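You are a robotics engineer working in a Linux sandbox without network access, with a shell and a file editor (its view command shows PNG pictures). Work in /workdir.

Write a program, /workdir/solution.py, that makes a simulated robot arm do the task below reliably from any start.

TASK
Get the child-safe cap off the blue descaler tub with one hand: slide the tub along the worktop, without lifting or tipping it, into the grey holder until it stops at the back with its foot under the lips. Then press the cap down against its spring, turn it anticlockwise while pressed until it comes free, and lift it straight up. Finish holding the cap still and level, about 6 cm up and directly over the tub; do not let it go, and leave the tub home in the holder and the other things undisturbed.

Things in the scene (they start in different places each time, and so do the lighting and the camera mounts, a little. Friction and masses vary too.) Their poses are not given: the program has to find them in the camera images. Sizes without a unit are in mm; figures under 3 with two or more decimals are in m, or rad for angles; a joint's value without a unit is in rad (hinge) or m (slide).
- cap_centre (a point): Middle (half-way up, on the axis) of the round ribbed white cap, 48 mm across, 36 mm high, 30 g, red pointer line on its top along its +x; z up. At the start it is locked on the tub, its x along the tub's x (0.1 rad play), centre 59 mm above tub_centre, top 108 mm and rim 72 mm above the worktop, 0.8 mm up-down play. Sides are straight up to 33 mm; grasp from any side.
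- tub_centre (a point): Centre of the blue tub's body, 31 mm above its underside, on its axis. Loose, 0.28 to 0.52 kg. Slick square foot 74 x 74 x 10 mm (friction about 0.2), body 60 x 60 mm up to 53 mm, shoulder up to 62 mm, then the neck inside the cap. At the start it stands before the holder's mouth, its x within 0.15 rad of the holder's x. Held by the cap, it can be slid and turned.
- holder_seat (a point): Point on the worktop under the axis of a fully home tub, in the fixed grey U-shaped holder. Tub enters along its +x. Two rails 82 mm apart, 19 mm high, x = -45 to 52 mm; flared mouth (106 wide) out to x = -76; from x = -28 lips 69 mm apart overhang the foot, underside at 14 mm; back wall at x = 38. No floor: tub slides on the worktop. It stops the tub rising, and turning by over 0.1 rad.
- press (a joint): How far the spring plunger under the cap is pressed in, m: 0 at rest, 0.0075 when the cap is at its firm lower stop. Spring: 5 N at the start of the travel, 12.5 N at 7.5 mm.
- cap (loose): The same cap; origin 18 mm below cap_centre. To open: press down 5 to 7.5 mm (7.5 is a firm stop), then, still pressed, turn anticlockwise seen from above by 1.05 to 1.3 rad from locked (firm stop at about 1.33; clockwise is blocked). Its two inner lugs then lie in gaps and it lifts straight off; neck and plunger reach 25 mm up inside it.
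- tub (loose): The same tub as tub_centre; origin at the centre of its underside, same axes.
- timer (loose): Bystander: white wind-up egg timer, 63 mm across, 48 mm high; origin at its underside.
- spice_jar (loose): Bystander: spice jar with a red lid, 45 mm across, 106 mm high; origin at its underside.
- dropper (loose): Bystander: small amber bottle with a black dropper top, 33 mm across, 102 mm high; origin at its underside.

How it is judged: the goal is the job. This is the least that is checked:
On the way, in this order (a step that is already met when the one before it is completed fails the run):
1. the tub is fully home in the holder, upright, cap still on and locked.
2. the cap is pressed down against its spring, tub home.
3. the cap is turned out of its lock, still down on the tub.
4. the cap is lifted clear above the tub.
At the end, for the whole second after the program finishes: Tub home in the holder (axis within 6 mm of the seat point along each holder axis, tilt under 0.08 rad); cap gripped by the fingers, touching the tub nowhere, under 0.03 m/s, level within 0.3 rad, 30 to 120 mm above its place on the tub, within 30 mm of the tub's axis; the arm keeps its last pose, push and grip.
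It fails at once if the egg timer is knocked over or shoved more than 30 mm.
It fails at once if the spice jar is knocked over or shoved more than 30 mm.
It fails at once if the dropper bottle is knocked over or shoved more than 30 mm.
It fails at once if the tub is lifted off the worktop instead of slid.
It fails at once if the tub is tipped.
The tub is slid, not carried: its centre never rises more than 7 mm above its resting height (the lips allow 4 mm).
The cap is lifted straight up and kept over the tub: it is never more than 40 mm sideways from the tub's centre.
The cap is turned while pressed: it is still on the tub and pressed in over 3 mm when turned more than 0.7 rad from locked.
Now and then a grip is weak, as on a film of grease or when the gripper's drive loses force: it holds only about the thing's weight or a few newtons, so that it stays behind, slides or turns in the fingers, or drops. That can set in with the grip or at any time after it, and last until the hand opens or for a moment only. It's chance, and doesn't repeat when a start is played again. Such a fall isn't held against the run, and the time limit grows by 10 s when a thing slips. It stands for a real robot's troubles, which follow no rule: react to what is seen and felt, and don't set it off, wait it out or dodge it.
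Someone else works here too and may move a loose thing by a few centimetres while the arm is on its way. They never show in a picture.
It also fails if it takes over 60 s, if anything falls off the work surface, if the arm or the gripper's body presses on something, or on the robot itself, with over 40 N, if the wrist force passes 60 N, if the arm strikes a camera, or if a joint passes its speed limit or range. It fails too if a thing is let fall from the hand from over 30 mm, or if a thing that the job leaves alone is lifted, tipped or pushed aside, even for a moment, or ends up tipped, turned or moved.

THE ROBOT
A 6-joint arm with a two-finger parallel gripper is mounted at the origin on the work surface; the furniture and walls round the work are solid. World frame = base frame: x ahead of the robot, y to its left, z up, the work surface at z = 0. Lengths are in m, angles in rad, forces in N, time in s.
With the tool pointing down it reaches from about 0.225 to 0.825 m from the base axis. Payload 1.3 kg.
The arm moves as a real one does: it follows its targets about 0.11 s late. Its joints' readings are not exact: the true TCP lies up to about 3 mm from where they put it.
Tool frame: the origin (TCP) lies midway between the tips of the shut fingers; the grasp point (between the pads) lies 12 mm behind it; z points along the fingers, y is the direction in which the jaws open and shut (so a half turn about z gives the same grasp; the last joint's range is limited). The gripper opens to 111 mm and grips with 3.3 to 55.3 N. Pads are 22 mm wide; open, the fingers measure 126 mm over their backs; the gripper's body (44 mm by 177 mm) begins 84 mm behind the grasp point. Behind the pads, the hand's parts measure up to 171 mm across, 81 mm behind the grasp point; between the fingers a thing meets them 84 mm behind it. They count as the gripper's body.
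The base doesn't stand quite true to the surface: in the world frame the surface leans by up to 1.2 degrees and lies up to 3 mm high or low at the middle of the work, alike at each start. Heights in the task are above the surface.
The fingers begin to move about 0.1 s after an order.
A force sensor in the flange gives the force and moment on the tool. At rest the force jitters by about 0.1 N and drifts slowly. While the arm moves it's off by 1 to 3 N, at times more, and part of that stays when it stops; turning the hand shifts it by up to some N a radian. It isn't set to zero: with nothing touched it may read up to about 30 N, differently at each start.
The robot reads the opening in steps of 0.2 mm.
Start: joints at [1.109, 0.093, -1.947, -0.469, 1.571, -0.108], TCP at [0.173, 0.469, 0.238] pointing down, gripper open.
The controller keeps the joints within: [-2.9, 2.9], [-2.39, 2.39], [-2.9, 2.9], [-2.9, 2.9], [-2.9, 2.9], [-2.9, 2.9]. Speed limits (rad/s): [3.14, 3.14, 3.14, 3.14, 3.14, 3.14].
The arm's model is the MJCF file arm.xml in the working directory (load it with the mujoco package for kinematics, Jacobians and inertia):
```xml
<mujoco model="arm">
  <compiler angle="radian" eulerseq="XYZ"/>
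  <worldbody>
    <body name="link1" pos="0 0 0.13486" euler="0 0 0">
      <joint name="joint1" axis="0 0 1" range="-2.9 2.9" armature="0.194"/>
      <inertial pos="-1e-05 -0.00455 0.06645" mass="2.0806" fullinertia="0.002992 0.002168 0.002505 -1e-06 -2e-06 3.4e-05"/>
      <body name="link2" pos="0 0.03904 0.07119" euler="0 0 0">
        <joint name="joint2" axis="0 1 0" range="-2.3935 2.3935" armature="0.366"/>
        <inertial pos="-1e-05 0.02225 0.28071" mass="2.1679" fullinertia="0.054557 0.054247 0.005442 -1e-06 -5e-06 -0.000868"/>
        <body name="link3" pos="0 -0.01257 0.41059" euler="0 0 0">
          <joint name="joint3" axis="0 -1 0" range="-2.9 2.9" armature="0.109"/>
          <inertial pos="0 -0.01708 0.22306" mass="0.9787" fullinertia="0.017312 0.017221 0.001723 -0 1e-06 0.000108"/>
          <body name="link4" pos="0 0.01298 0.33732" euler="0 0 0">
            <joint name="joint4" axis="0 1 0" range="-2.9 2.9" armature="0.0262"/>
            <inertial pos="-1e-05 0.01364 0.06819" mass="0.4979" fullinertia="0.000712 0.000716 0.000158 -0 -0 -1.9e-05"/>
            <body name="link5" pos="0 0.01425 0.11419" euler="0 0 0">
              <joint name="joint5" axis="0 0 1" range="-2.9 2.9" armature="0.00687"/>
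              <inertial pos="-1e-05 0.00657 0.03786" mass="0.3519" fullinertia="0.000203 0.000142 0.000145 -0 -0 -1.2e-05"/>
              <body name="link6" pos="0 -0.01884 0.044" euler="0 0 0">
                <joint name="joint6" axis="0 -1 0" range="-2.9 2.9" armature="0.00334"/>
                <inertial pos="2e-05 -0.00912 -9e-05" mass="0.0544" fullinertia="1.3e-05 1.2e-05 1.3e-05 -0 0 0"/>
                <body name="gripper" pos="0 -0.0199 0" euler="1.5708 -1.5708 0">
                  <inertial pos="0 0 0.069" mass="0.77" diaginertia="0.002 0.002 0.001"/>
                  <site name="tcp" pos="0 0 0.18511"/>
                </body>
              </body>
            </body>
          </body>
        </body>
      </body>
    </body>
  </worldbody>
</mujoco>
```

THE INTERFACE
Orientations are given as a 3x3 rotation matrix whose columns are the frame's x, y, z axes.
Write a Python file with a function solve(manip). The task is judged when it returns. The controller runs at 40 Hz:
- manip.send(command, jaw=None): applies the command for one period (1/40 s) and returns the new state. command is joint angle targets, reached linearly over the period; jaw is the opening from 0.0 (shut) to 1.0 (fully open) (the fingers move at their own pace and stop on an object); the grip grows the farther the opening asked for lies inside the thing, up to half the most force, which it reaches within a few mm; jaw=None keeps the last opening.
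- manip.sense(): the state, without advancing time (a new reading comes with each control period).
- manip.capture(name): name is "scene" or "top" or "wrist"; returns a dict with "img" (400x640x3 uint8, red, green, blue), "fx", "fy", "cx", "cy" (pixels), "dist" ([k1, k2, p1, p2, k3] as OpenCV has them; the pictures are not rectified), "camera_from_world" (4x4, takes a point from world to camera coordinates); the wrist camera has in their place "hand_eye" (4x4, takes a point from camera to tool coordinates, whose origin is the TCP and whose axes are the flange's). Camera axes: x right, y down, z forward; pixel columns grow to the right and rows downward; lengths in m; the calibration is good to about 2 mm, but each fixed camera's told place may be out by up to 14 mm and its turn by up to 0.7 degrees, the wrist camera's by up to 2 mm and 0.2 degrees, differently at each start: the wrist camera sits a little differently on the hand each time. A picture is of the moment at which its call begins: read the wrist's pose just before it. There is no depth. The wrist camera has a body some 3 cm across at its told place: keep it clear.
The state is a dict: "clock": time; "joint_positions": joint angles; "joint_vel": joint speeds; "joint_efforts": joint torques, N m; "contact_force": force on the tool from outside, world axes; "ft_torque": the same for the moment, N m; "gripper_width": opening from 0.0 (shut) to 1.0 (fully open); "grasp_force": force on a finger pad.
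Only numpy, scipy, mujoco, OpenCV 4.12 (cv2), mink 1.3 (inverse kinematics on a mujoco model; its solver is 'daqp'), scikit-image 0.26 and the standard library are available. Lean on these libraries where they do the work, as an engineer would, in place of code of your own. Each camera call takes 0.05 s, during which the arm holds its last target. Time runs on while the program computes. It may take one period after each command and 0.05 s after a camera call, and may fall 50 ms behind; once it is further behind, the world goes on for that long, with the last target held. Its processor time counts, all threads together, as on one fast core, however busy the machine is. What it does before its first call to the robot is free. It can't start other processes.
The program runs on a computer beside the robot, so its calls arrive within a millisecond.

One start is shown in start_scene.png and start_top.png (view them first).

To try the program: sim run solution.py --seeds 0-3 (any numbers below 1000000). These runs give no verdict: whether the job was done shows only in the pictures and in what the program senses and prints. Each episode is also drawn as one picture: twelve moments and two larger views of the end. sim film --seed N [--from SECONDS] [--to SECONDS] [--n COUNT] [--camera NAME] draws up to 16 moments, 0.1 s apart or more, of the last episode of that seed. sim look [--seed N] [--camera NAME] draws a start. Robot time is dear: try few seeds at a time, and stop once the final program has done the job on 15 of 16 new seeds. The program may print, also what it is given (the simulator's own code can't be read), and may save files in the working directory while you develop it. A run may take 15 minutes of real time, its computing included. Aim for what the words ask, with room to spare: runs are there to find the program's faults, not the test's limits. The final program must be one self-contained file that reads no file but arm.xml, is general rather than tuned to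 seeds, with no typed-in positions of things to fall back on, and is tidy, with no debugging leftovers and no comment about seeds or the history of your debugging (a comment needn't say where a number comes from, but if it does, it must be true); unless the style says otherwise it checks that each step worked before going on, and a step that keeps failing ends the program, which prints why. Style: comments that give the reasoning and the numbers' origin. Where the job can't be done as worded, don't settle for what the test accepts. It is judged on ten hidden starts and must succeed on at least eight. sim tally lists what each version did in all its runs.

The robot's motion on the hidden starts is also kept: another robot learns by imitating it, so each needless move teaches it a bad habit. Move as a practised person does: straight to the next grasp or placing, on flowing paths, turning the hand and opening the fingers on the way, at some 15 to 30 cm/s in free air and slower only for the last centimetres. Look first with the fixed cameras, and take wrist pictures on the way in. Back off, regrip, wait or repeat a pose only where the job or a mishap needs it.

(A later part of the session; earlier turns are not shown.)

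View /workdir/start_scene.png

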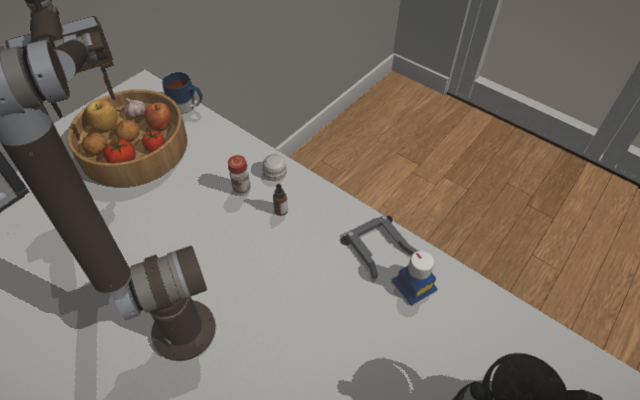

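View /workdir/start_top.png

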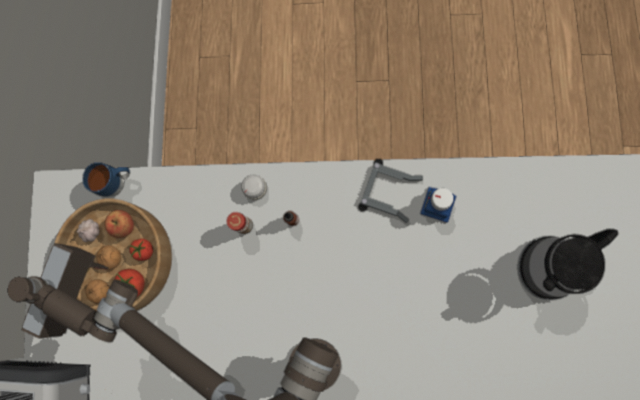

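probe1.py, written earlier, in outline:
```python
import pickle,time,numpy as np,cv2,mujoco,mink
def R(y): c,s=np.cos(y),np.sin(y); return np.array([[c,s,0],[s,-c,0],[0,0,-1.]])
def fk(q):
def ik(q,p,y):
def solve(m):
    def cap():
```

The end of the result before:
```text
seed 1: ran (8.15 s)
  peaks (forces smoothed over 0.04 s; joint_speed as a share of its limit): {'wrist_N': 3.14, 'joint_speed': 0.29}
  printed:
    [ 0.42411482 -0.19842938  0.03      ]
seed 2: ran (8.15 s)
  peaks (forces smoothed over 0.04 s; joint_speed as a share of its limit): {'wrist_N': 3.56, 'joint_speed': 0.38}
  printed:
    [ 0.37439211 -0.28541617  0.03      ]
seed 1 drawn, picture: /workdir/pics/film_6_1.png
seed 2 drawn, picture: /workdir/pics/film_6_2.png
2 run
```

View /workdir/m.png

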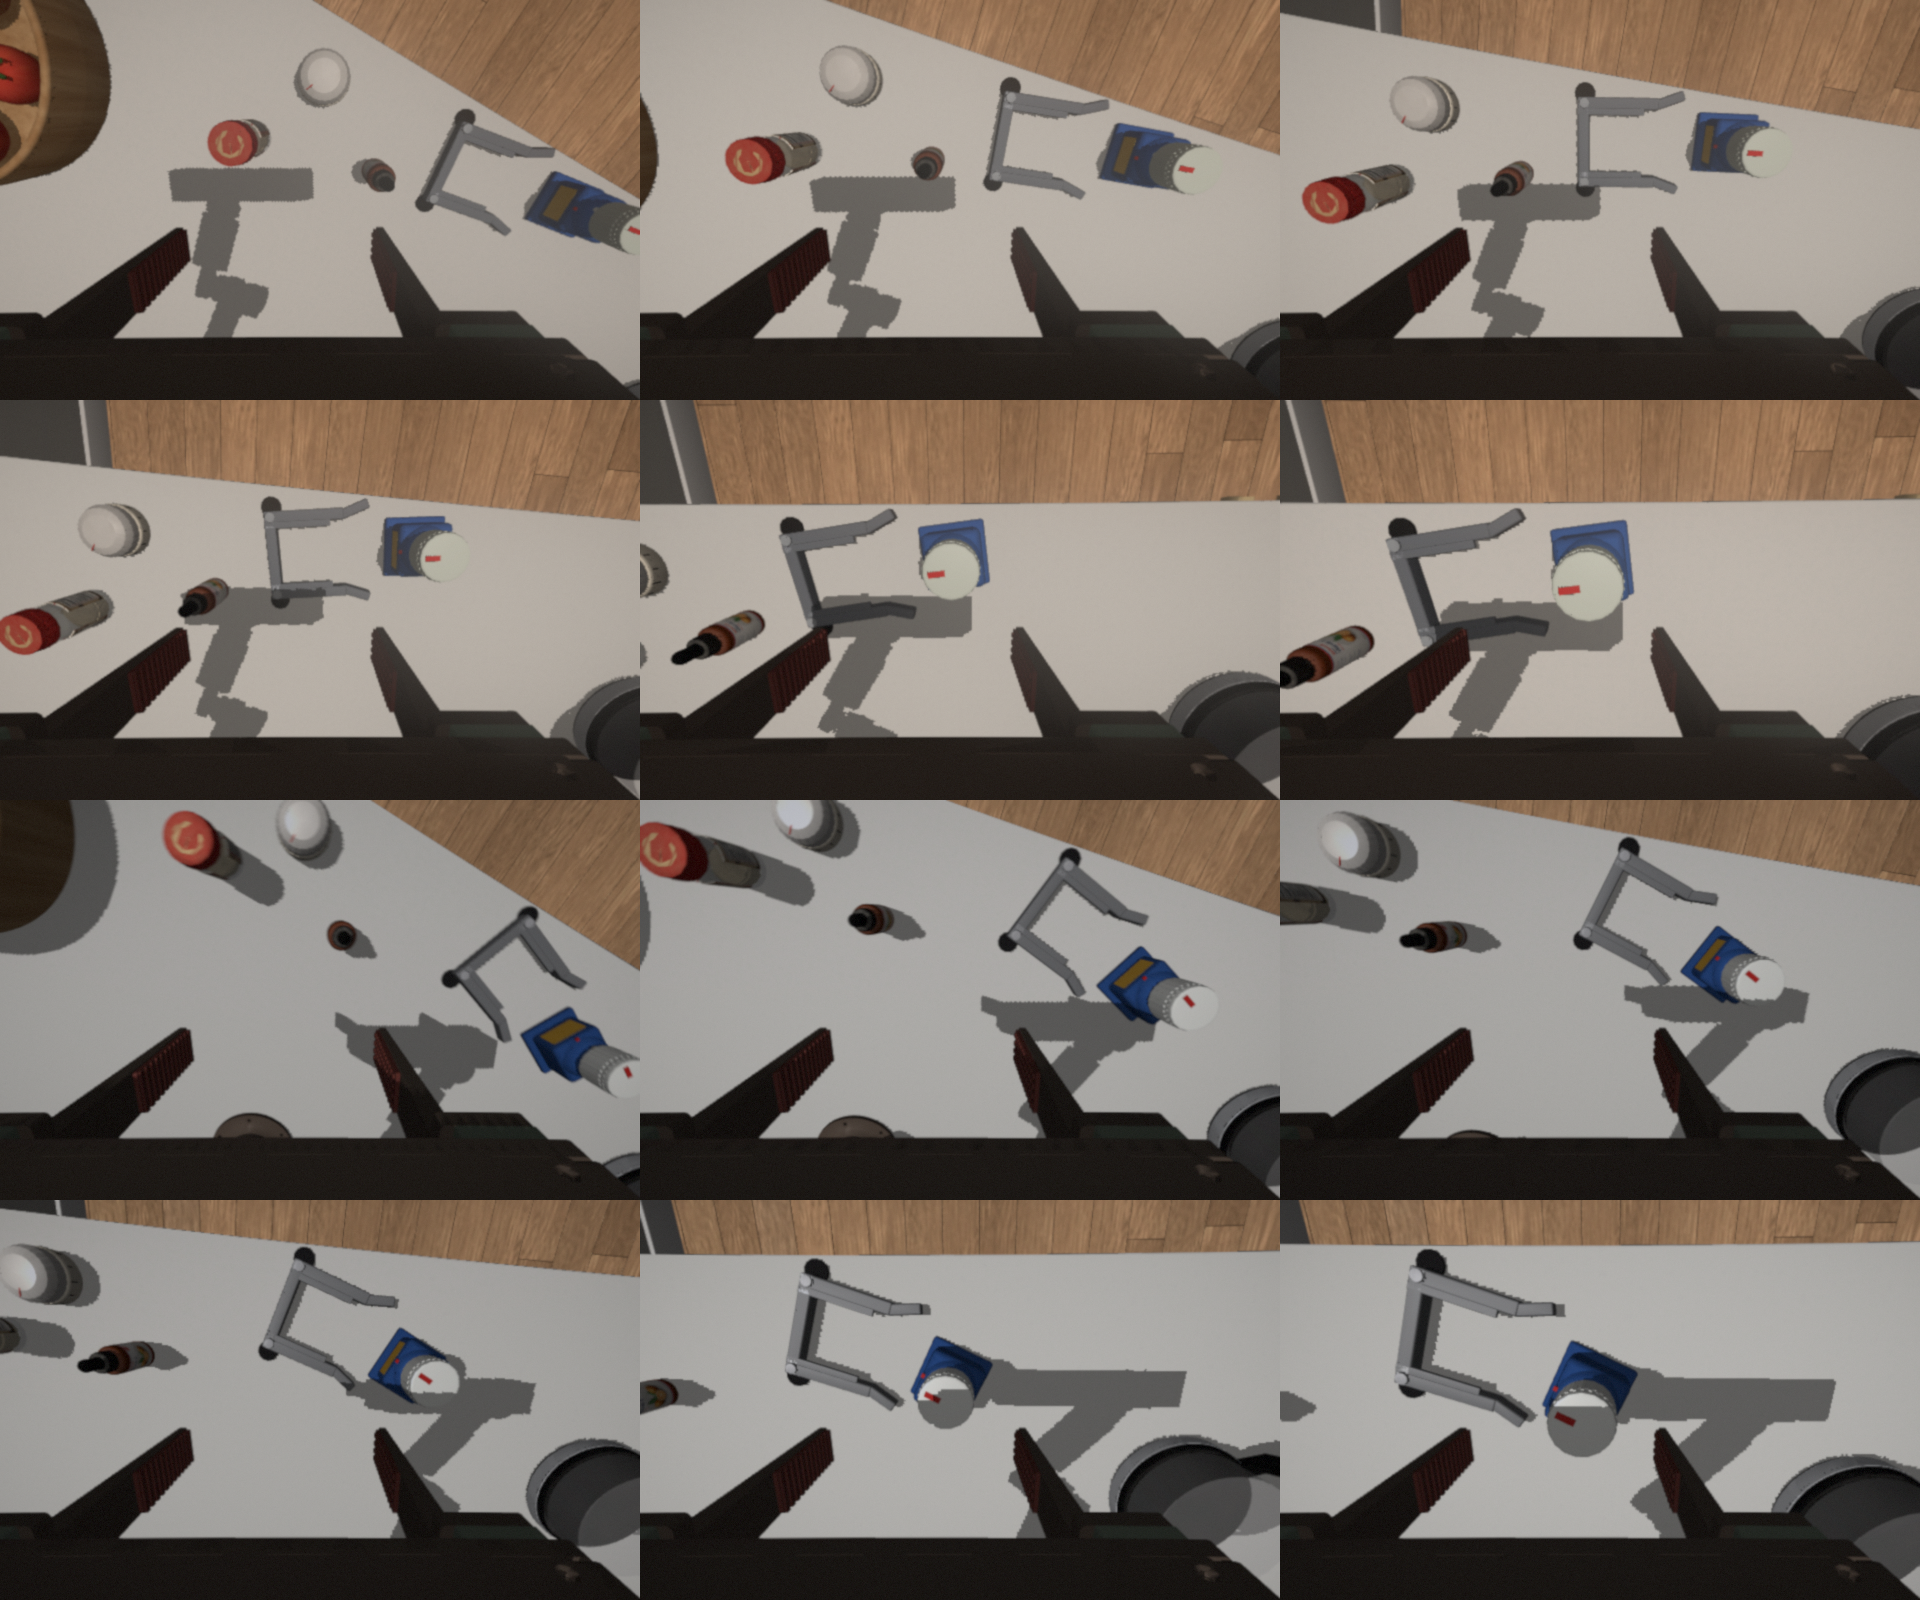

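```bash
cd /workdir; cat > a1.py <<'E'
import cv2,numpy as np,pickle,glob
from probe1 import fk
np.set_printoptions(precision=1,suppress=True,linewidth=200)
rows=[]
for f in sorted(glob.glob('data/p1*')):
    d=pickle.load(open(f,'rb'))
    for i,(q,x,s,t1) in enumerate(d['log']):
        if (i%12==0 or 82<i<93) and not rows: print(i,'%.3f'%s['clock'],x[:3]*1e3,(fk(s['joint_positions'])[:3,3]-x[:3])*1e3,(s['joint_positions']-q)*1e3,s['joint_vel']*100,s['contact_force'],'%.1f'%(t1*1e3))
    r=[]
    for c in (d['w'][2],d['w'][6]):
        Tc=c['T']@c['hand_eye'];p=d['log'][-1][1]
        u,v=np.meshgrid(np.arange(1000),np.arange(600))
        P=np.stack([p[0]+.10-v*.0003,p[1]+.22-u*.0003,0*u+.019],-1)
        Q=(P-Tc[:3,3])@Tc[:3,:3];n=Q[...,:2]/Q[...,2:];n*=1+c['dist'][0]*(n**2).sum(-1,keepdims=True)
        r.append(cv2.remap(c['img'][...,::-1],(n[...,0]*c['fx']+c['cx']).astype('f4'),(n[...,1]*c['fy']+c['cy']).astype('f4'),cv2.INTER_CUBIC))
    rows.append(np.hstack(r))
cv2.imwrite('m.png',np.vstack(rows))
E
python a1.py; python -c "import matplotlib"
```

View /workdir/m.png

```text
0 0.125 [172.6 464.1 233.9] [-0.  0.  0.] [ 1.4  5.7 15.  25.7 -3.   1.4] [-0.1 -0.  -0.  -0.  -0.1 -0. ] [ 1.  -7.4 -3.3] 0.0
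12 0.425 [174.2 460.4 233.8] [-1.8  1.5 -0.7] [ 4.8  4.2  4.6  4.9 -0.5 -0.7] [-2.8 -3.1 -3.6 -2.5  1.3  0.1] [ 1.  -6.7 -3.3] 1.5
24 0.725 [182.5 440.9 233.3] [-5.3  9.3  0.1] [16.4 15.7 17.7  3.   5.7 -3. ] [-12.6 -13.6 -15.1  -2.1  -4.8   2.4] [ 0.4 -7.3 -5.3] 0.0
36 1.025 [200.2 399.5 232.2] [-8.6 17.4  0.6] [36.  28.7 30.1  1.4  1.7 -1.4] [-28.  -26.3 -27.4  -1.3  -0.8   1.5] [-0.2 -7.7 -3.2] 0.9
48 1.325 [227.1 336.5 230.6] [-11.7  25.6   1.5] [61.1 37.1 34.7 -5.3  1.5  8.4] [-50.2 -35.8 -32.7   0.   -1.3  -4.9] [ 0.2 -7.5 -2.6] 0.0
60 1.625 [260.8 257.5 228.6] [-12.8  31.2   2.4] [ 86.7  33.7  28.  -12.6   1.4  23.6] [-74.2 -35.2 -27.8   7.1   0.1 -18.8] [-2.1 -6.9 -4.4] 1.2
72 1.925 [297.7 171.1 226.4] [-13.   33.    2.6] [102.8  13.7  12.8  -8.8   1.3  36.1] [-90.9 -19.2 -14.2   4.7  -0.  -31.3] [-1.1 -8.3 -2.6] 0.0
83 2.200 [330.6  93.8 224.4] [-12.4  30.7   2.4] [ 96.8 -12.   -2.5   3.3  -1.7  33.7] [-89.   -0.2  -1.    0.7  -2.7 -30.7] [-1.9 -7.2 -5.5] 0.0
84 2.225 [333.5  87.1 224.2] [-12.6  30.2   2.6] [ 95.1 -15.4  -4.    5.2  -2.5  32.9] [-88.   -0.5   0.5  -0.6  -3.6 -29.9] [-0.8 -7.  -4.1] 0.0
85 2.300 [336.3  80.6 224.1] [-7.5 14.9  2.8] [ 50.9 -17.2  -5.2   4.1  -7.5  20.2] [-83.6   4.   -0.7  -2.   -7.5 -17.6] [-1.9 -7.6 -2.7] 4.0
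86 2.325 [339.   74.1 223.9] [-8.3 13.6  2.6] [ 53.9 -20.   -7.3   5.6 -18.2  25.4] [-45.6   6.2  -0.2  -3.4 -61.3  12.3] [ -2.2 -13.3  -2.6] 0.0
87 2.350 [341.8  67.7 223.7] [-10.1  17.5   2.4] [ 61.5 -23.2  -9.6   7.  -12.5  31.8] [-47.9   3.9  -1.1  -2.6  82.3 -27.4] [-3.8 -8.4 -3.1] 0.4
88 2.375 [344.5  61.4 223.6] [-11.9  24.    2.2] [ 68.3 -26.2 -12.    8.1   5.8  29.6] [-40.9  10.6   1.7  -7.2  28.6 -20.8] [-4.8 -4.9 -2.6] 1.1
89 2.400 [347.1  55.2 223.4] [-12.9  25.6   1.8] [ 77.8 -27.9 -14.1   8.1  -2.7  30.8] [-36.4  12.4   0.5  -9.1 -45.4 -23.2] [-3.2 -8.5 -1.5] 1.2
90 2.425 [349.7  49.2 223.3] [-14.2  27.8   1.1] [ 79.8 -30.7 -17.4   9.    2.9  24.6] [-82.7  10.   -2.5  -3.7  76.4 -60.5] [-5.4 -7.7 -2.8] 0.7
91 2.450 [352.2  43.2 223.1] [-14.8  27.3   0.2] [ 78.3 -31.9 -20.1  10.1   1.9  17.8] [-64.4  21.6   4.6  -6.8 -71.9 -30.9] [-4.7 -9.3 -3.2] 0.0
92 2.475 [354.7  37.4 223. ] [-15.1  24.1  -0.5] [ 77.9 -32.4 -21.9  10.8 -13.6  15.2] [-72.8  17.6   5.   -6.9 -32.4 -27.9] [-3.9 -9.6 -4.8] 0.3
96 2.575 [364.1  15.2 222.4] [-14.3  22.9  -0.4] [ 62.9 -36.3 -25.3  10.5  -2.4  11.7] [-68.3  21.1  12.4  -9.7 -19.4 -16.8] [-4.3 -6.5 -4. ] 0.0
108 2.925 [386.6 -37.4 221. ] [-11.5  17.7  -0.4] [ 42.7 -34.6 -27.2   7.5  -5.6   0.4] [-39.6  21.9  15.1  -6.9 -29.   -4.7] [-6.  -8.4 -3. ] 0.0
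120 3.275 [399.4 -67.5 220.3] [-5.1  9.1  0.1] [ 15.  -18.1 -14.6   3.1   5.8   0. ] [-14.9  14.6  11.4  -2.7  13.8  -0.1] [-5.6 -7.2 -4. ] 0.0
132 3.575 [403.8 -77.8 220. ] [-1.6  1.1 -0.1] [ 3.9 -4.1 -3.7  0.8 -4.5 -0.3] [-4.8  4.7  3.8 -0.8 -3.7 -0.2] [-5.8 -7.5 -3.9] 1.2
144 3.875 [404.1 -78.4 220. ] [-0.2 -0.1 -0.1] [ 0.3 -0.1 -0.3  0.  -1.2 -0.4] [-0.   0.1  0.2 -0.   0.6 -0.1] [-6.3 -6.9 -4.2] 0.0
156 4.175 [404.1 -78.4 220. ] [-0. -0. -0.] [ 0.1 -0.  -0.   0.  -0.3 -0.4] [-0.1 -0.   0.   0.   0.1  0. ] [-6.4 -7.2 -4. ] 0.0
168 4.525 [405.7 -87.9 216.8] [-0.9  8.   2.4] [ 16.8 -10.5  -1.2   9.    1.4   9.9] [-5.7  6.9 -0.3 -5.6  2.3 -7.4] [-5.8 -7.2 -3.6] 0.0
180 4.875 [ 415.1 -144.   198.1] [-0.9 17.   4.4] [ 29.5 -22.9  -6.2  18.    9.7  14.2] [-41.7  24.2   4.8 -14.3   2.5 -13.1] [-4.4 -7.4 -3.2] 0.0
192 5.175 [ 423.3 -193.6  181.6] [-2.7 11.2  4.2] [ 19.2 -23.4 -10.5  13.5  -2.5  10.8] [-32.2  26.8  11.6 -14.9   0.5 -12.4] [-6.8 -8.3 -3.2] 0.0
204 5.475 [ 424.1 -198.4  180. ] [-0.3 -0.5  0.1] [-1.1 -0.5 -0.1  0.2 -0.5  0.2] [-0.7  0.5  0.3 -0.6  4.5 -0.3] [-7.1 -7.6 -3.1] 0.0
216 5.825 [ 424.1 -198.4  180. ] [-0.2 -0.5  0.2] [-1.1 -0.4  0.1  0.  -0.  -0. ] [-0.1  0.   0.  -0.   0.8  0. ] [-7.  -7.8 -2.9] 4.0
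228 6.125 [ 424.1 -198.4  151.1] [ 3.4 -3.  19. ] [ -1.1 -30.3  32.1  51.6  -1.3  -0. ] [ -0.5  26.  -21.5 -41.5   0.6   0.1] [-6.7 -6.9 -2.9] 0.0
240 6.425 [ 424.1 -198.4  130. ] [ 2.  -2.3  4.3] [-1.2 -4.4 10.  10.  -1.5 -0. ] [  0.2   8.2  -7.3 -14.8   0.6   0. ] [-6.2 -6.9 -3.1] 0.7
252 6.725 [ 424.1 -198.4  130. ] [ 0.5 -1.1  0.8] [-1.2 -0.2  1.9 -0.1 -0.4 -0. ] [-0.1 -0.  -1.1 -0.2  0.  -0. ] [-6.4 -7.9 -2.7] 1.5
Traceback (most recent call last):
  File "<string>", line 1, in <module>
    import matplotlib
ModuleNotFoundError: No module named 'matplotlib'
```

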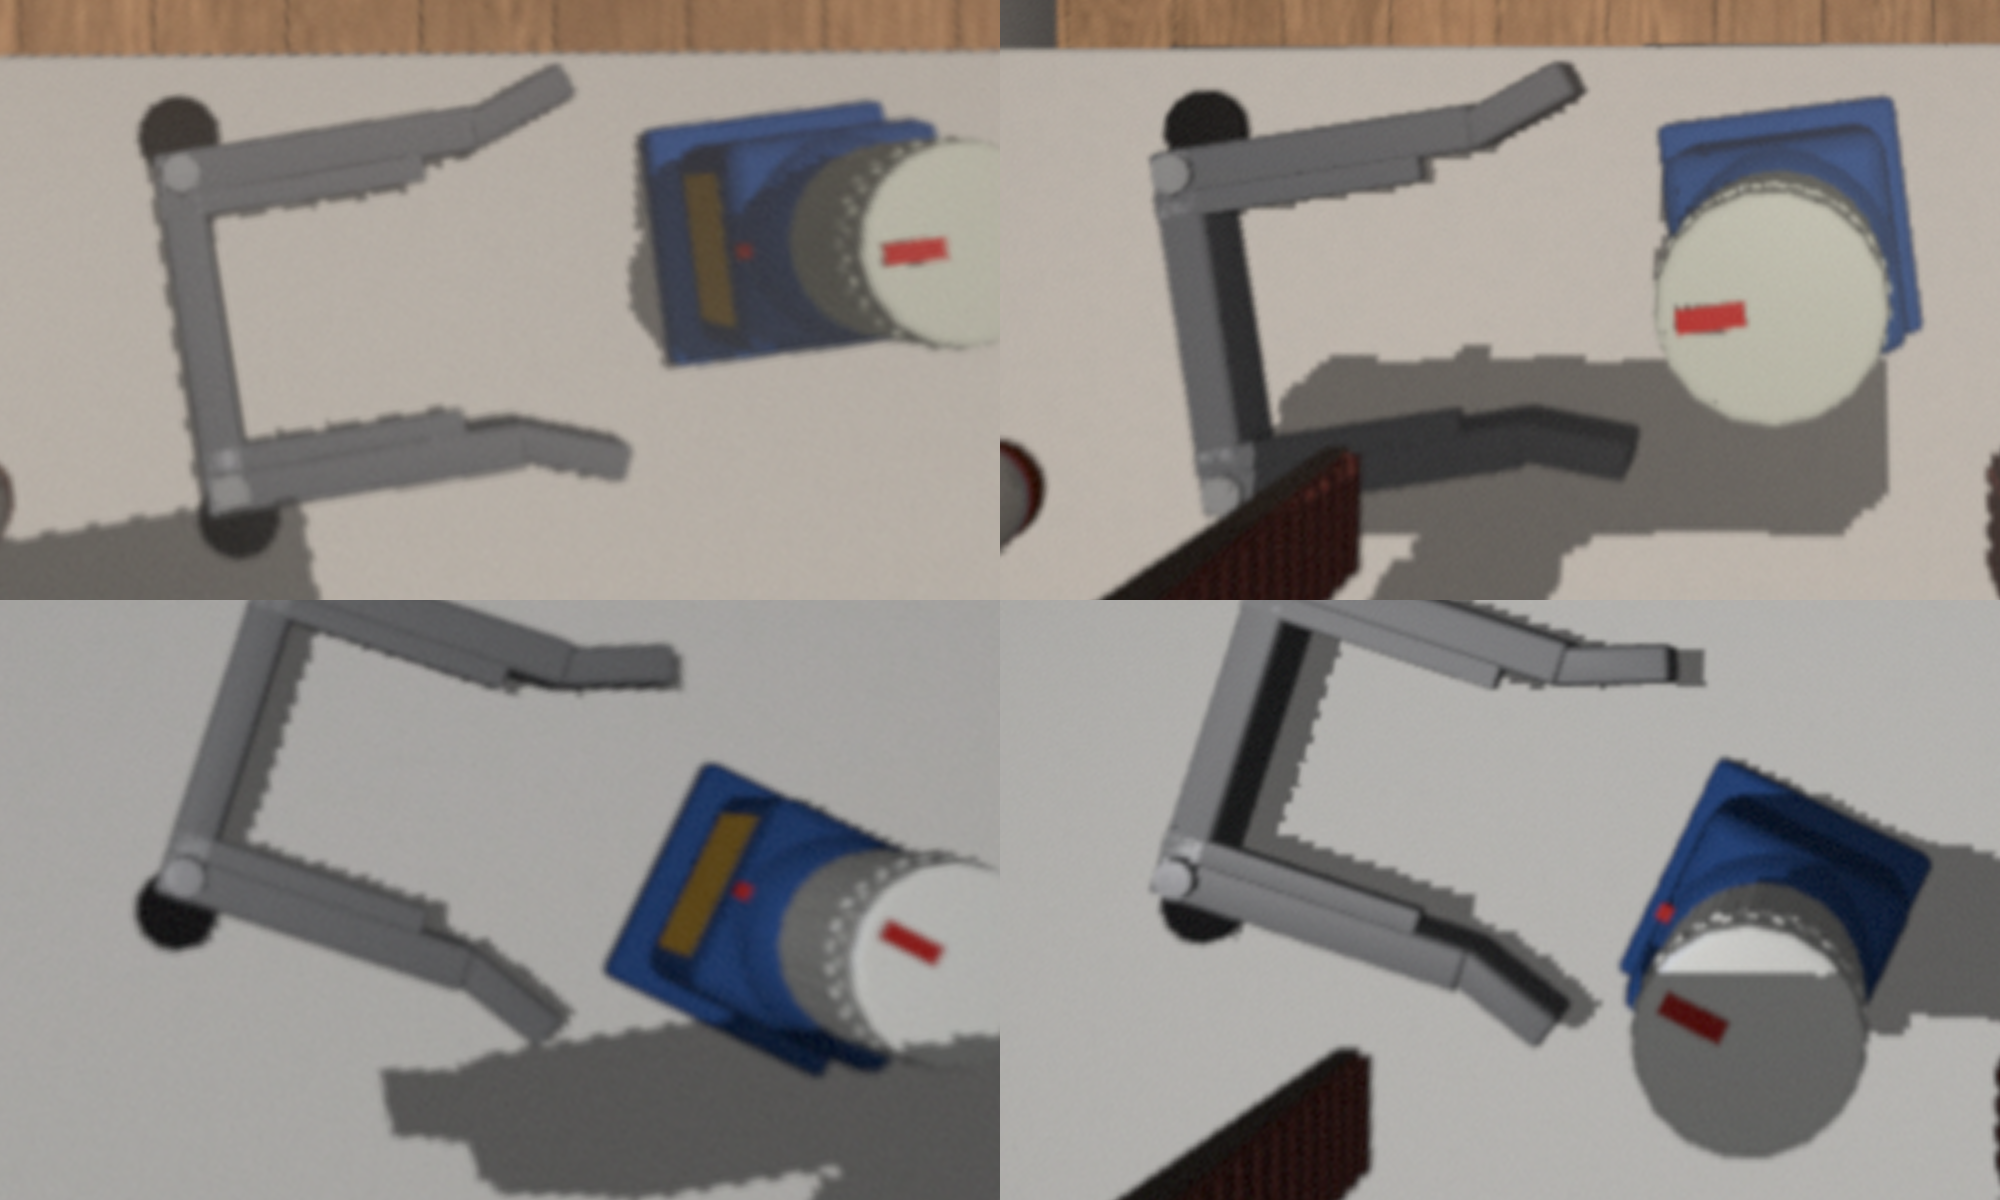

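```bash
cd /workdir; cat > vis.py <<'E'
import cv2
import numpy as np
from scipy.optimize import least_squares
cv2.setNumThreads(1)

CAP_TOP, CAP_RIM, CAP_RADIUS = 0.108, 0.072, 0.024
FOOT_HALF, FOOT_TOP = 0.037, 0.010
BODY_HALF, BODY_TOP = 0.030, 0.053
RAIL_TOP = 0.019
POINTER_RADIUS = 0.0125
POINTER_AREA = 75e-6
HOLDER_HALF_OUTLINE = 1e-3 * np.array([(38, 0), (38, 34.5), (-28, 34.5), (-28, 41), (-45, 41), (-76, 53),
                                       (-71.7, 64.2), (-43, 53), (52, 53), (52, 0)])

def wrap(angle):
    return (angle + np.pi) % (2 * np.pi) - np.pi

def rot_z(yaw):
    c, s = np.cos(yaw), np.sin(yaw)
    return np.array([[c, -s, 0], [s, c, 0], [0, 0, 1.0]])

def place(pose, points):
    """Points of a thing at pose (x, y, z, yaw), in the world frame."""
    return np.asarray(points) @ rot_z(pose[3]).T + pose[:3]

def local(pose, points):
    """World points in the frame of a thing at pose (x, y, z, yaw)."""
    return (np.asarray(points) - pose[:3]) @ rot_z(pose[3])

def square(half, z):
    return np.array([(half, half, z), (-half, half, z), (-half, -half, z), (half, -half, z)])

def ring(radius, z):
    a = np.linspace(0, 2 * np.pi, 24, endpoint=False)
    return np.c_[radius * np.cos(a), radius * np.sin(a), np.full(len(a), z)]

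def outline_points(corners, spacing):
    """Points along the sides of a polyline, clear of its corners, and the sides' right-hand normals."""
    points, normals = [], []
    for a, b in zip(corners[:-1], corners[1:]):
        length = np.linalg.norm(b - a)
        n = max(1, int(length / spacing))
        points += [a + (b - a) * (i + 1) / (n + 1) for i in range(n)]
        normals += [np.array([b[1] - a[1], a[0] - b[0], 0]) / length] * n
    return np.array(points), np.array(normals)

def sample(image, pixels):
    return cv2.remap(image, pixels.astype(np.float32), None, cv2.INTER_LINEAR, borderMode=cv2.BORDER_REPLICATE)

class View:
    def __init__(self, shot, world_from_tool=None):
        if "hand_eye" in shot:
            pose = world_from_tool @ shot["hand_eye"]
        else:
            pose = np.linalg.inv(shot["camera_from_world"])
        self.rotation, self.centre = pose[:3, :3], pose[:3, 3]
        self.matrix = np.array([[shot["fx"], 0, shot["cx"]], [0, shot["fy"], shot["cy"]], [0, 0, 1.0]])
        self.dist = np.asarray(shot["dist"], float)
        red, green, blue = cv2.split(shot["img"].astype(np.float32))
        total = red + green + blue + 20
        self.log_grey = np.log(total)
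        self.blueness = (blue - red) / total
        self.redness = (red - green) / total - np.abs(green - blue) / total

    def project(self, points):
        rays = (np.asarray(points) - self.centre) @ self.rotation
        x, y = rays[..., 0] / rays[..., 2], rays[..., 1] / rays[..., 2]
        k1, k2, p1, p2, k3 = self.dist
        r2 = x * x + y * y
        radial = 1 + r2 * (k1 + r2 * (k2 + r2 * k3))
        u = x * radial + 2 * p1 * x * y + p2 * (r2 + 2 * x * x)
        v = y * radial + 2 * p2 * x * y + p1 * (r2 + 2 * y * y)
        return np.stack([u, v], -1) * self.matrix.diagonal()[:2] + self.matrix[:2, 2]

    def on_plane(self, pixels, z):
        flat = cv2.undistortPoints(np.asarray(pixels, float).reshape(-1, 1, 2), self.matrix, self.dist)[:, 0]
        rays = np.c_[flat, np.ones(len(flat))] @ self.rotation.T
        return self.centre + rays * ((z - self.centre[2]) / rays[:, 2:])

def find_pointers(view, z):
    """Cap poses (axis at the top face, yaw) that would explain each pointer-like red patch at height z."""
    count, labels, stats, _ = cv2.connectedComponentsWithStats((view.redness > 0.12).astype(np.uint8))
    poses = []
    for i in range(1, count):
        left, top, width, height, area = stats[i]
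        if not 4 <= area <= 1200:
            continue
        window = np.s_[max(top - 2, 0):top + height + 2, max(left - 2, 0):left + width + 2]
        rows, cols = np.nonzero(cv2.dilate((labels[window] == i).astype(np.uint8), np.ones((3, 3))))
        rows, cols = rows + window[0].start, cols + window[1].start
        redness = view.redness[rows, cols]
        weights = np.clip(redness / np.percentile(redness, 90) - 0.15, 0, 0.6)
        points = view.on_plane(np.c_[cols, rows], z)
        middle = np.average(points, 0, weights)
        spread, axes = np.linalg.eigh(np.cov(points[:, :2].T, aweights=weights, bias=True))
        breadth, length = np.sqrt(12 * np.abs(spread))
        if 0.010 < length < 0.021 and 0.003 < breadth < 0.7 * length:
            for way in (axes[:, 1], -axes[:, 1]):
                poses.append(np.r_[middle[:2] - POINTER_RADIUS * way, z, np.arctan2(way[1], way[0])])
    return poses

def paint(view, pose, solids):
    """Mask of a thing made of convex solids; each (points, value) is painted over those before it."""
    mask = np.zeros(view.log_grey.shape, np.uint8)
    for points, value in solids:
        pixels = np.clip(view.project(place(pose, points)), -2000, 2000)
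        cv2.fillConvexPoly(mask, cv2.convexHull((16 * pixels).astype(np.int32)), value, shift=4)
    return mask

FOOT = np.r_[square(FOOT_HALF, 0), square(FOOT_HALF, FOOT_TOP)]
BODY = np.r_[square(BODY_HALF, FOOT_TOP), square(BODY_HALF, BODY_TOP)]
CAP = np.r_[ring(CAP_RADIUS, CAP_RIM), ring(CAP_RADIUS, CAP_TOP)]
FOOT_EDGE, FOOT_NORMAL = outline_points(square(FOOT_HALF, 0)[[0, 1, 2, 3, 0]], 0.003)
BLUE = 0.07

def blue_match(view, pose):
    """Share of the tub's expected silhouette that is blue in the picture."""
    expected = paint(view, pose, [(FOOT, 1), (BODY, 1), (CAP, 0)]) > 0
    return np.count_nonzero(view.blueness[expected] > BLUE) / max(np.count_nonzero(expected), 100)

def foot_edges(view, pose, reach):
    """Model points on the foot's silhouette, their normals, and how far out the blue really ends."""
    points = FOOT_EDGE.copy()
    facing = np.sum((local(pose, view.centre) - points) * FOOT_NORMAL, 1) > 0
    points[:, 2] = np.where(facing, 0, FOOT_TOP)
    steps = np.linspace(-reach, reach, 33)
    pixels = view.project(place(pose, points[:, None] + steps[:, None] * FOOT_NORMAL[:, None]))
    profile = sample(view.blueness, pixels)
    hidden = sample(paint(view, pose, [(BODY, 1), (CAP, 1)]), pixels)[:, 12:].any(1)
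    level = np.percentile(profile, 85, axis=1, keepdims=True)
    outside = profile[:, -3:].mean(1, keepdims=True)
    share = np.clip((profile - outside) / np.maximum(level - outside, 1e-3), 0, 1)
    last = len(steps) - 1 - np.argmax(share[:, ::-1] > 0.5, 1)
    good = ~hidden & (level[:, 0] > BLUE) & (outside[:, 0] < BLUE / 2) & (last < len(steps) - 1)
    rows, last = np.nonzero(good)[0], last[good]
    inner, outer = share[rows, last], share[rows, last + 1]
    offset = steps[last] + (steps[1] - steps[0]) * (inner - 0.5) / (inner - outer)
    return points[good], FOOT_NORMAL[good], offset

def fit_edges(view, pose, points, normals, offsets, z_prior, z_weight):
    """Pose at which the model's edge points fall on the edges seen."""
    seen = place(pose, points + offsets[:, None] * normals)
    rays = seen - view.centre
    def misfit(p):
        hits = view.centre + rays * ((p[2] + points[:, 2:] - view.centre[2]) / rays[:, 2:])
        gaps = np.sum((local(p, hits) - points) * normals, 1)
        return np.r_[gaps, z_weight * (p[2] - z_prior), 0.05 * (p[:2] - pose[:2])] * 1e3
    return least_squares(misfit, pose, loss="cauchy", f_scale=0.7, x_scale=[1, 1, 1, 20], max_nfev=8).x

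def find_tub(view, z):
    """Pose of the tub (underside) and of its cap (top face), or None."""
    caps = find_pointers(view, z + CAP_TOP)
    scores = [blue_match(view, cap - [0, 0, CAP_TOP, 0]) for cap in caps]
    if not caps or max(scores) < 0.4:
        return None
    cap = caps[np.argmax(scores)]
    tub = cap - [0, 0, CAP_TOP, 0]
    for reach in (0.012, 0.006):
        edges = foot_edges(view, tub, reach)
        if len(edges[0]) < 15:
            break
        tub = fit_edges(view, tub, *edges, z, 0.2)
    return tub, cap, max(scores), len(edges[0])

half = np.c_[HOLDER_HALF_OUTLINE, np.full(len(HOLDER_HALF_OUTLINE), RAIL_TOP)]
p_, n_ = outline_points(half[::-1], 0.004)
HOLDER_EDGE, HOLDER_NORMAL = np.r_[p_, p_ * [1, -1, 1]], np.r_[n_, n_ * [1, -1, 1]]

def search_holder(view, guess, reach, turn, cell):
    """Best holder pose on a grid of `cell` m within `reach` m and `turn` rad of the guess, and its score."""
    n, m = int(reach / cell), int(0.105 / cell) + 1
    ticks = np.arange(-n - m, n + m + 1) * cell
    grid = np.stack([*np.meshgrid(ticks, ticks), np.full((len(ticks),) * 2, RAIL_TOP)], -1)
    flat = sample(view.log_grey, view.project(place(guess, grid)))
    dx, dy = (cv2.Sobel(flat, cv2.CV_32F, *order, scale=1 / 8) for order in ((1, 0), (0, 1)))
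    strength = np.hypot(dx, dy)
    soft = strength * (strength + 0.03) + 1e-9
    # Doubled angle
    cos2, sin2 = (dx * dx - dy * dy) / soft, 2 * dx * dy / soft
    windows = [np.lib.stride_tricks.sliding_window_view(c, (2 * n + 1,) * 2) for c in (cos2, sin2)]
    best = (-1, None)
    for yaw in np.linspace(-turn, turn, 2 * int(turn / (15 * cell)) + 3):
        cols, rows = (np.rint(HOLDER_EDGE @ rot_z(yaw).T / cell).astype(int) + m).T[:2]
        angle = 2 * (np.arctan2(HOLDER_NORMAL[:, 1], HOLDER_NORMAL[:, 0]) + yaw).astype(np.float32)
        score = (np.tensordot(np.cos(angle), windows[0][rows, cols], 1)
                 + np.tensordot(np.sin(angle), windows[1][rows, cols], 1)) / len(angle)
        row, col = np.unravel_index(score.argmax(), score.shape)
        if score[row, col] > best[0]:
            best = (score[row, col], np.r_[place(guess, [(col - n) * cell, (row - n) * cell, 0]), guess[3] + yaw])
    return best[1], best[0]

def holder_edges(view, pose, reach=0.003):
    steps = np.linspace(-reach, reach, 25)
    profile = sample(view.log_grey, view.project(place(pose, HOLDER_EDGE[:, None] + steps[:, None] * HOLDER_NORMAL[:, None])))
    slope = np.abs(profile[:, 4:] - profile[:, :-4])
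    peak = slope.argmax(1)
    good = (slope.max(1) > 0.04) & (peak > 0) & (peak < slope.shape[1] - 1)
    return HOLDER_EDGE[good], HOLDER_NORMAL[good], steps[2:-2][peak[good]]
E
cat > a2.py <<'E'
import pickle,glob,time
from vis import *
np.set_printoptions(precision=1,suppress=True,linewidth=200)
tiles=[]
def show(v,c,tub,cap,h):
    im=cv2.resize(c['img'][...,::-1],None,fx=4,fy=4,interpolation=cv2.INTER_CUBIC)
    for P,col in ((place(tub,FOOT_EDGE+[0,0,.01]),(0,255,0)),(place(cap,ring(.024,0)),(0,0,255)),(place(h,HOLDER_EDGE),(0,255,255))):
        for p in v.project(P): cv2.circle(im,tuple(((p+.5)*4).astype(int)),1,col,-1)
    x,y=(v.project(place(h,[-.07,0,.03]))*4).astype(int);im=cv2.copyMakeBorder(im,600,600,600,600,0)
    if 'hand_eye' in c: tiles.append(im[y+600-280:y+600+320,x+600-500:x+600+500])
for f in sorted(glob.glob('data/p[01]*')):
    d=pickle.load(open(f,'rb'));print(f)
    for c in [d['scene'],d['top']]+d.get('w',[]):
        t0=time.process_time();v=View(c,c.get('T'));r=find_tub(v,0.);t1=time.process_time()
        if r is None: print('none');continue
        tub,cap,s,n=r
        if 'T' not in c: h,sc=search_holder(v,np.r_[place(tub,[.145,0,0])[:2],0,tub[3]],.06,.3,.002);h0=h
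        else: h,sc=search_holder(v,h0,.04,.06,.0015)
        t2=time.process_time()
        g=h
        for k in range(2): g=fit_edges(v,g,*holder_edges(v,g),0,.2)
        t3=time.process_time()
        print(tub*1e3,cap*1e3,'%.2f'%s,n,h*1e3,'%.2f'%sc,g*1e3,np.diff([t0,t1,t2,t3])*1e3)
        show(v,c,tub,cap,g)
t=[tiles[i] for i in (1,5,7,11)];cv2.imwrite('m.png',np.vstack([np.hstack(t[:2]),np.hstack(t[2:])]))
E
OMP_NUM_THREADS=1 python a2.py
```

View /workdir/m.png

```text
data/p0_1799217850.872.pkl
[ 467.  -212.4   -3.2 1699.4] [ 461.9 -215.9  108.  1707.7] 0.79 55 [ 438.2  -84.     0.  1726.7] 0.75 [ 422.7  -97.5   24.8 1718.2] [61.6 18.5 12.1]
[ 447.9 -201.5   -2.6 1689.7] [ 445.7 -201.   108.  1750.7] 0.71 55 [ 420.   -68.9    0.  1716.9] 0.67 [ 417.3  -70.9   27.4 1712.4] [30.6 17.1 12.7]
data/p0_1799217851.348.pkl
[ 419.9 -317.6   -2.3 1421.7] [ 415.  -318.3  108.  1403.5] 0.79 54 [ 417.6 -184.8    0.  1530.8] 0.77 [ 402.5 -192.9   23.9 1523.9] [23.4 18.1 12.7]
[ 416.8 -338.1   -1.2 1417.8] [ 415.7 -334.9  108.  1439.8] 0.80 53 [ 420.2 -197.9    0.  1526.8] 0.58 [ 416.8 -197.8   17.3 1534.3] [19.9 17.  11.2]
data/p0_1799217851.399.pkl
[ 377.3 -283.8    0.1 1117.5] [ 373.1 -285.5  108.  1099.5] 0.72 48 [ 417.7 -164.4    0.  1253.8] 0.70 [ 402.  -174.7   23.7 1239.5] [25.8 17.2 11.8]
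[ 399.4 -303.1  -52.1 1112.2] [ 390.1 -296.7  108.  1076.9] 0.77 70 [ 433.2 -184.9    0.  1248.6] 0.64 [ 424.7 -182.6   47.7 1252.5] [25.8 18.4 12.8]
data/p0_1799217854.229.pkl
[ 411.  -287.3  -46.3 1266. ] [ 383.6 -295.5  108.  1159.3] 0.73 53 [ 438.  -181.5    0.  1211.5] 0.67 [ 417.6 -193.2   28.8 1192.1] [24.1 17.9 13.2]
[ 397.9 -303.6  -50.7 1266.6] [ 390.6 -296.6  108.  1235.2] 0.77 60 [ 443.5 -184.9    0.  1184.8] 0.68 [ 439.4 -183.6   25.9 1180.4] [23.5 17.6 13.4]
data/p1_1799217954.598.pkl
[ 467.  -212.4   -3.2 1699.4] [ 461.9 -215.9  108.  1707.7] 0.79 55 [ 438.2  -84.     0.  1726.7] 0.75 [ 422.7  -97.5   24.8 1718.2] [24.9 17.3 12.2]
[ 447.9 -201.5   -2.6 1689.7] [ 445.7 -201.   108.  1750.7] 0.71 55 [ 420.   -68.9    0.  1716.9] 0.67 [ 417.3  -70.9   27.4 1712.4] [24.5 17.3 12.5]
[ 455.6 -228.2   -6.7 1701.1] [ 454.  -219.5  108.  1657.1] 0.50 44 [ 431.5  -85.4    0.  1736.9] 0.66 [ 431.5  -81.7    6.9 1716.8] [18.3  7.8 13. ]
[ 454.4 -223.    -6.3 1695.8] [ 454.2 -218.2  108.  1699.1] 0.50 57 [ 433.   -85.1    0.  1736.9] 0.64 [ 432.6  -83.6    4.3 1717.5] [18.6  8.2 11.5]
[ 453.9 -220.3   -6.5 1695.7] [ 453.9 -217.   108.  1695.7] 0.51 54 [ 431.3  -83.9    0.  1736.9] 0.64 [ 430.7  -84.4    2.8 1740.8] [17.8  8.2 11.5]
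[ 453.3 -218.9   -7.7 1697.5] [ 453.7 -216.3  108.  1699.6] 0.55 53 [ 431.3  -83.9    0.  1736.9] 0.66 [ 431.2  -84.7    5.  1738. ] [20.1  8.3 13.3]
[ 453.1 -217.3   -7.7 1699.7] [ 453.6 -215.8  108.  1697.7] 0.61 53 [ 431.3  -83.9    0.  1736.9] 0.63 [ 431.   -84.9    4.8 1736.6] [20.   8.5 10.8]
[ 453.  -214.8   -6.3 1700.1] [ 453.3 -214.3  108.  1687.9] 0.86 51 [ 431.1  -82.4    0.  1736.9] 0.69 [ 431.1  -84.9    3.4 1734. ] [19.4  8.5 11.6]
[ 453.3 -215.    -4.7 1699.1] [ 453.3 -214.3  108.  1693.5] 0.87 51 [ 431.1  -82.4    0.  1736.9] 0.68 [ 430.5  -81.2   -2.3 1726.4] [19.   7.7 11.9]
data/p1_1799217956.346.pkl
[ 377.3 -283.8    0.1 1117.5] [ 373.1 -285.5  108.  1099.5] 0.72 48 [ 417.7 -164.4    0.  1253.8] 0.70 [ 402.  -174.7   23.7 1239.5] [26.5 18.  12.3]
[ 399.4 -303.1  -52.1 1112.2] [ 390.1 -296.7  108.  1076.9] 0.77 70 [ 433.2 -184.9    0.  1248.6] 0.64 [ 424.7 -182.6   47.7 1252.5] [24.5 17.8 12.3]
[ 377.8 -308.4    0.1 1114. ] [ 377.3 -305.2  108.  1099.3] 0.70 48 [ 423.3 -181.5    0.  1228.6] 0.75 [ 421.5 -174.1   10.2 1243. ] [19.3  8.1 11.5]
[ 376.1 -312.7  -14.9 1117.9] [ 377.2 -302.2  108.  1099.8] 0.73 52 [ 423.3 -181.5    0.  1248.6] 0.67 [ 423.  -180.2    5.  1235.4] [19.3  8.5 12.2]
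[ 375.4 -305.9  -12.4 1115.9] [ 377.1 -300.2  108.  1101.7] 0.76 54 [ 424.2 -178.7    0.  1268.6] 0.65 [ 425.1 -178.3   -0.2 1233. ] [21.3  8.1 11.7]
[ 375.3 -302.7  -10.4 1119.4] [ 376.7 -298.9  108.  1095.4] 0.78 71 [ 421.8 -176.3    0.  1268.6] 0.70 [ 422.5 -177.9    7.1 1254.3] [20.4  7.9 12.7]
[ 375.4 -301.8  -11.4 1119.8] [ 376.7 -298.8  108.  1093.6] 0.79 53 [ 423.3 -176.8    0.  1248.6] 0.73 [ 422.9 -179.2    7.3 1256.6] [20.3  8.2 12.8]
[ 375.3 -296.7   -7.9 1117.7] [ 376.1 -296.4  108.  1086.5] 0.89 52 [ 421.8 -176.3    0.  1248.6] 0.72 [ 423.1 -179.5    6.4 1259.4] [19.2  7.9 11.4]
[ 375.6 -296.8   -5.7 1117.9] [ 376.1 -296.5  108.  1099.8] 0.90 52 [ 422.3 -174.9    0.  1268.6] 0.72 [ 423.1 -179.2    5.3 1257.8] [18.   8.7 12.9]
```

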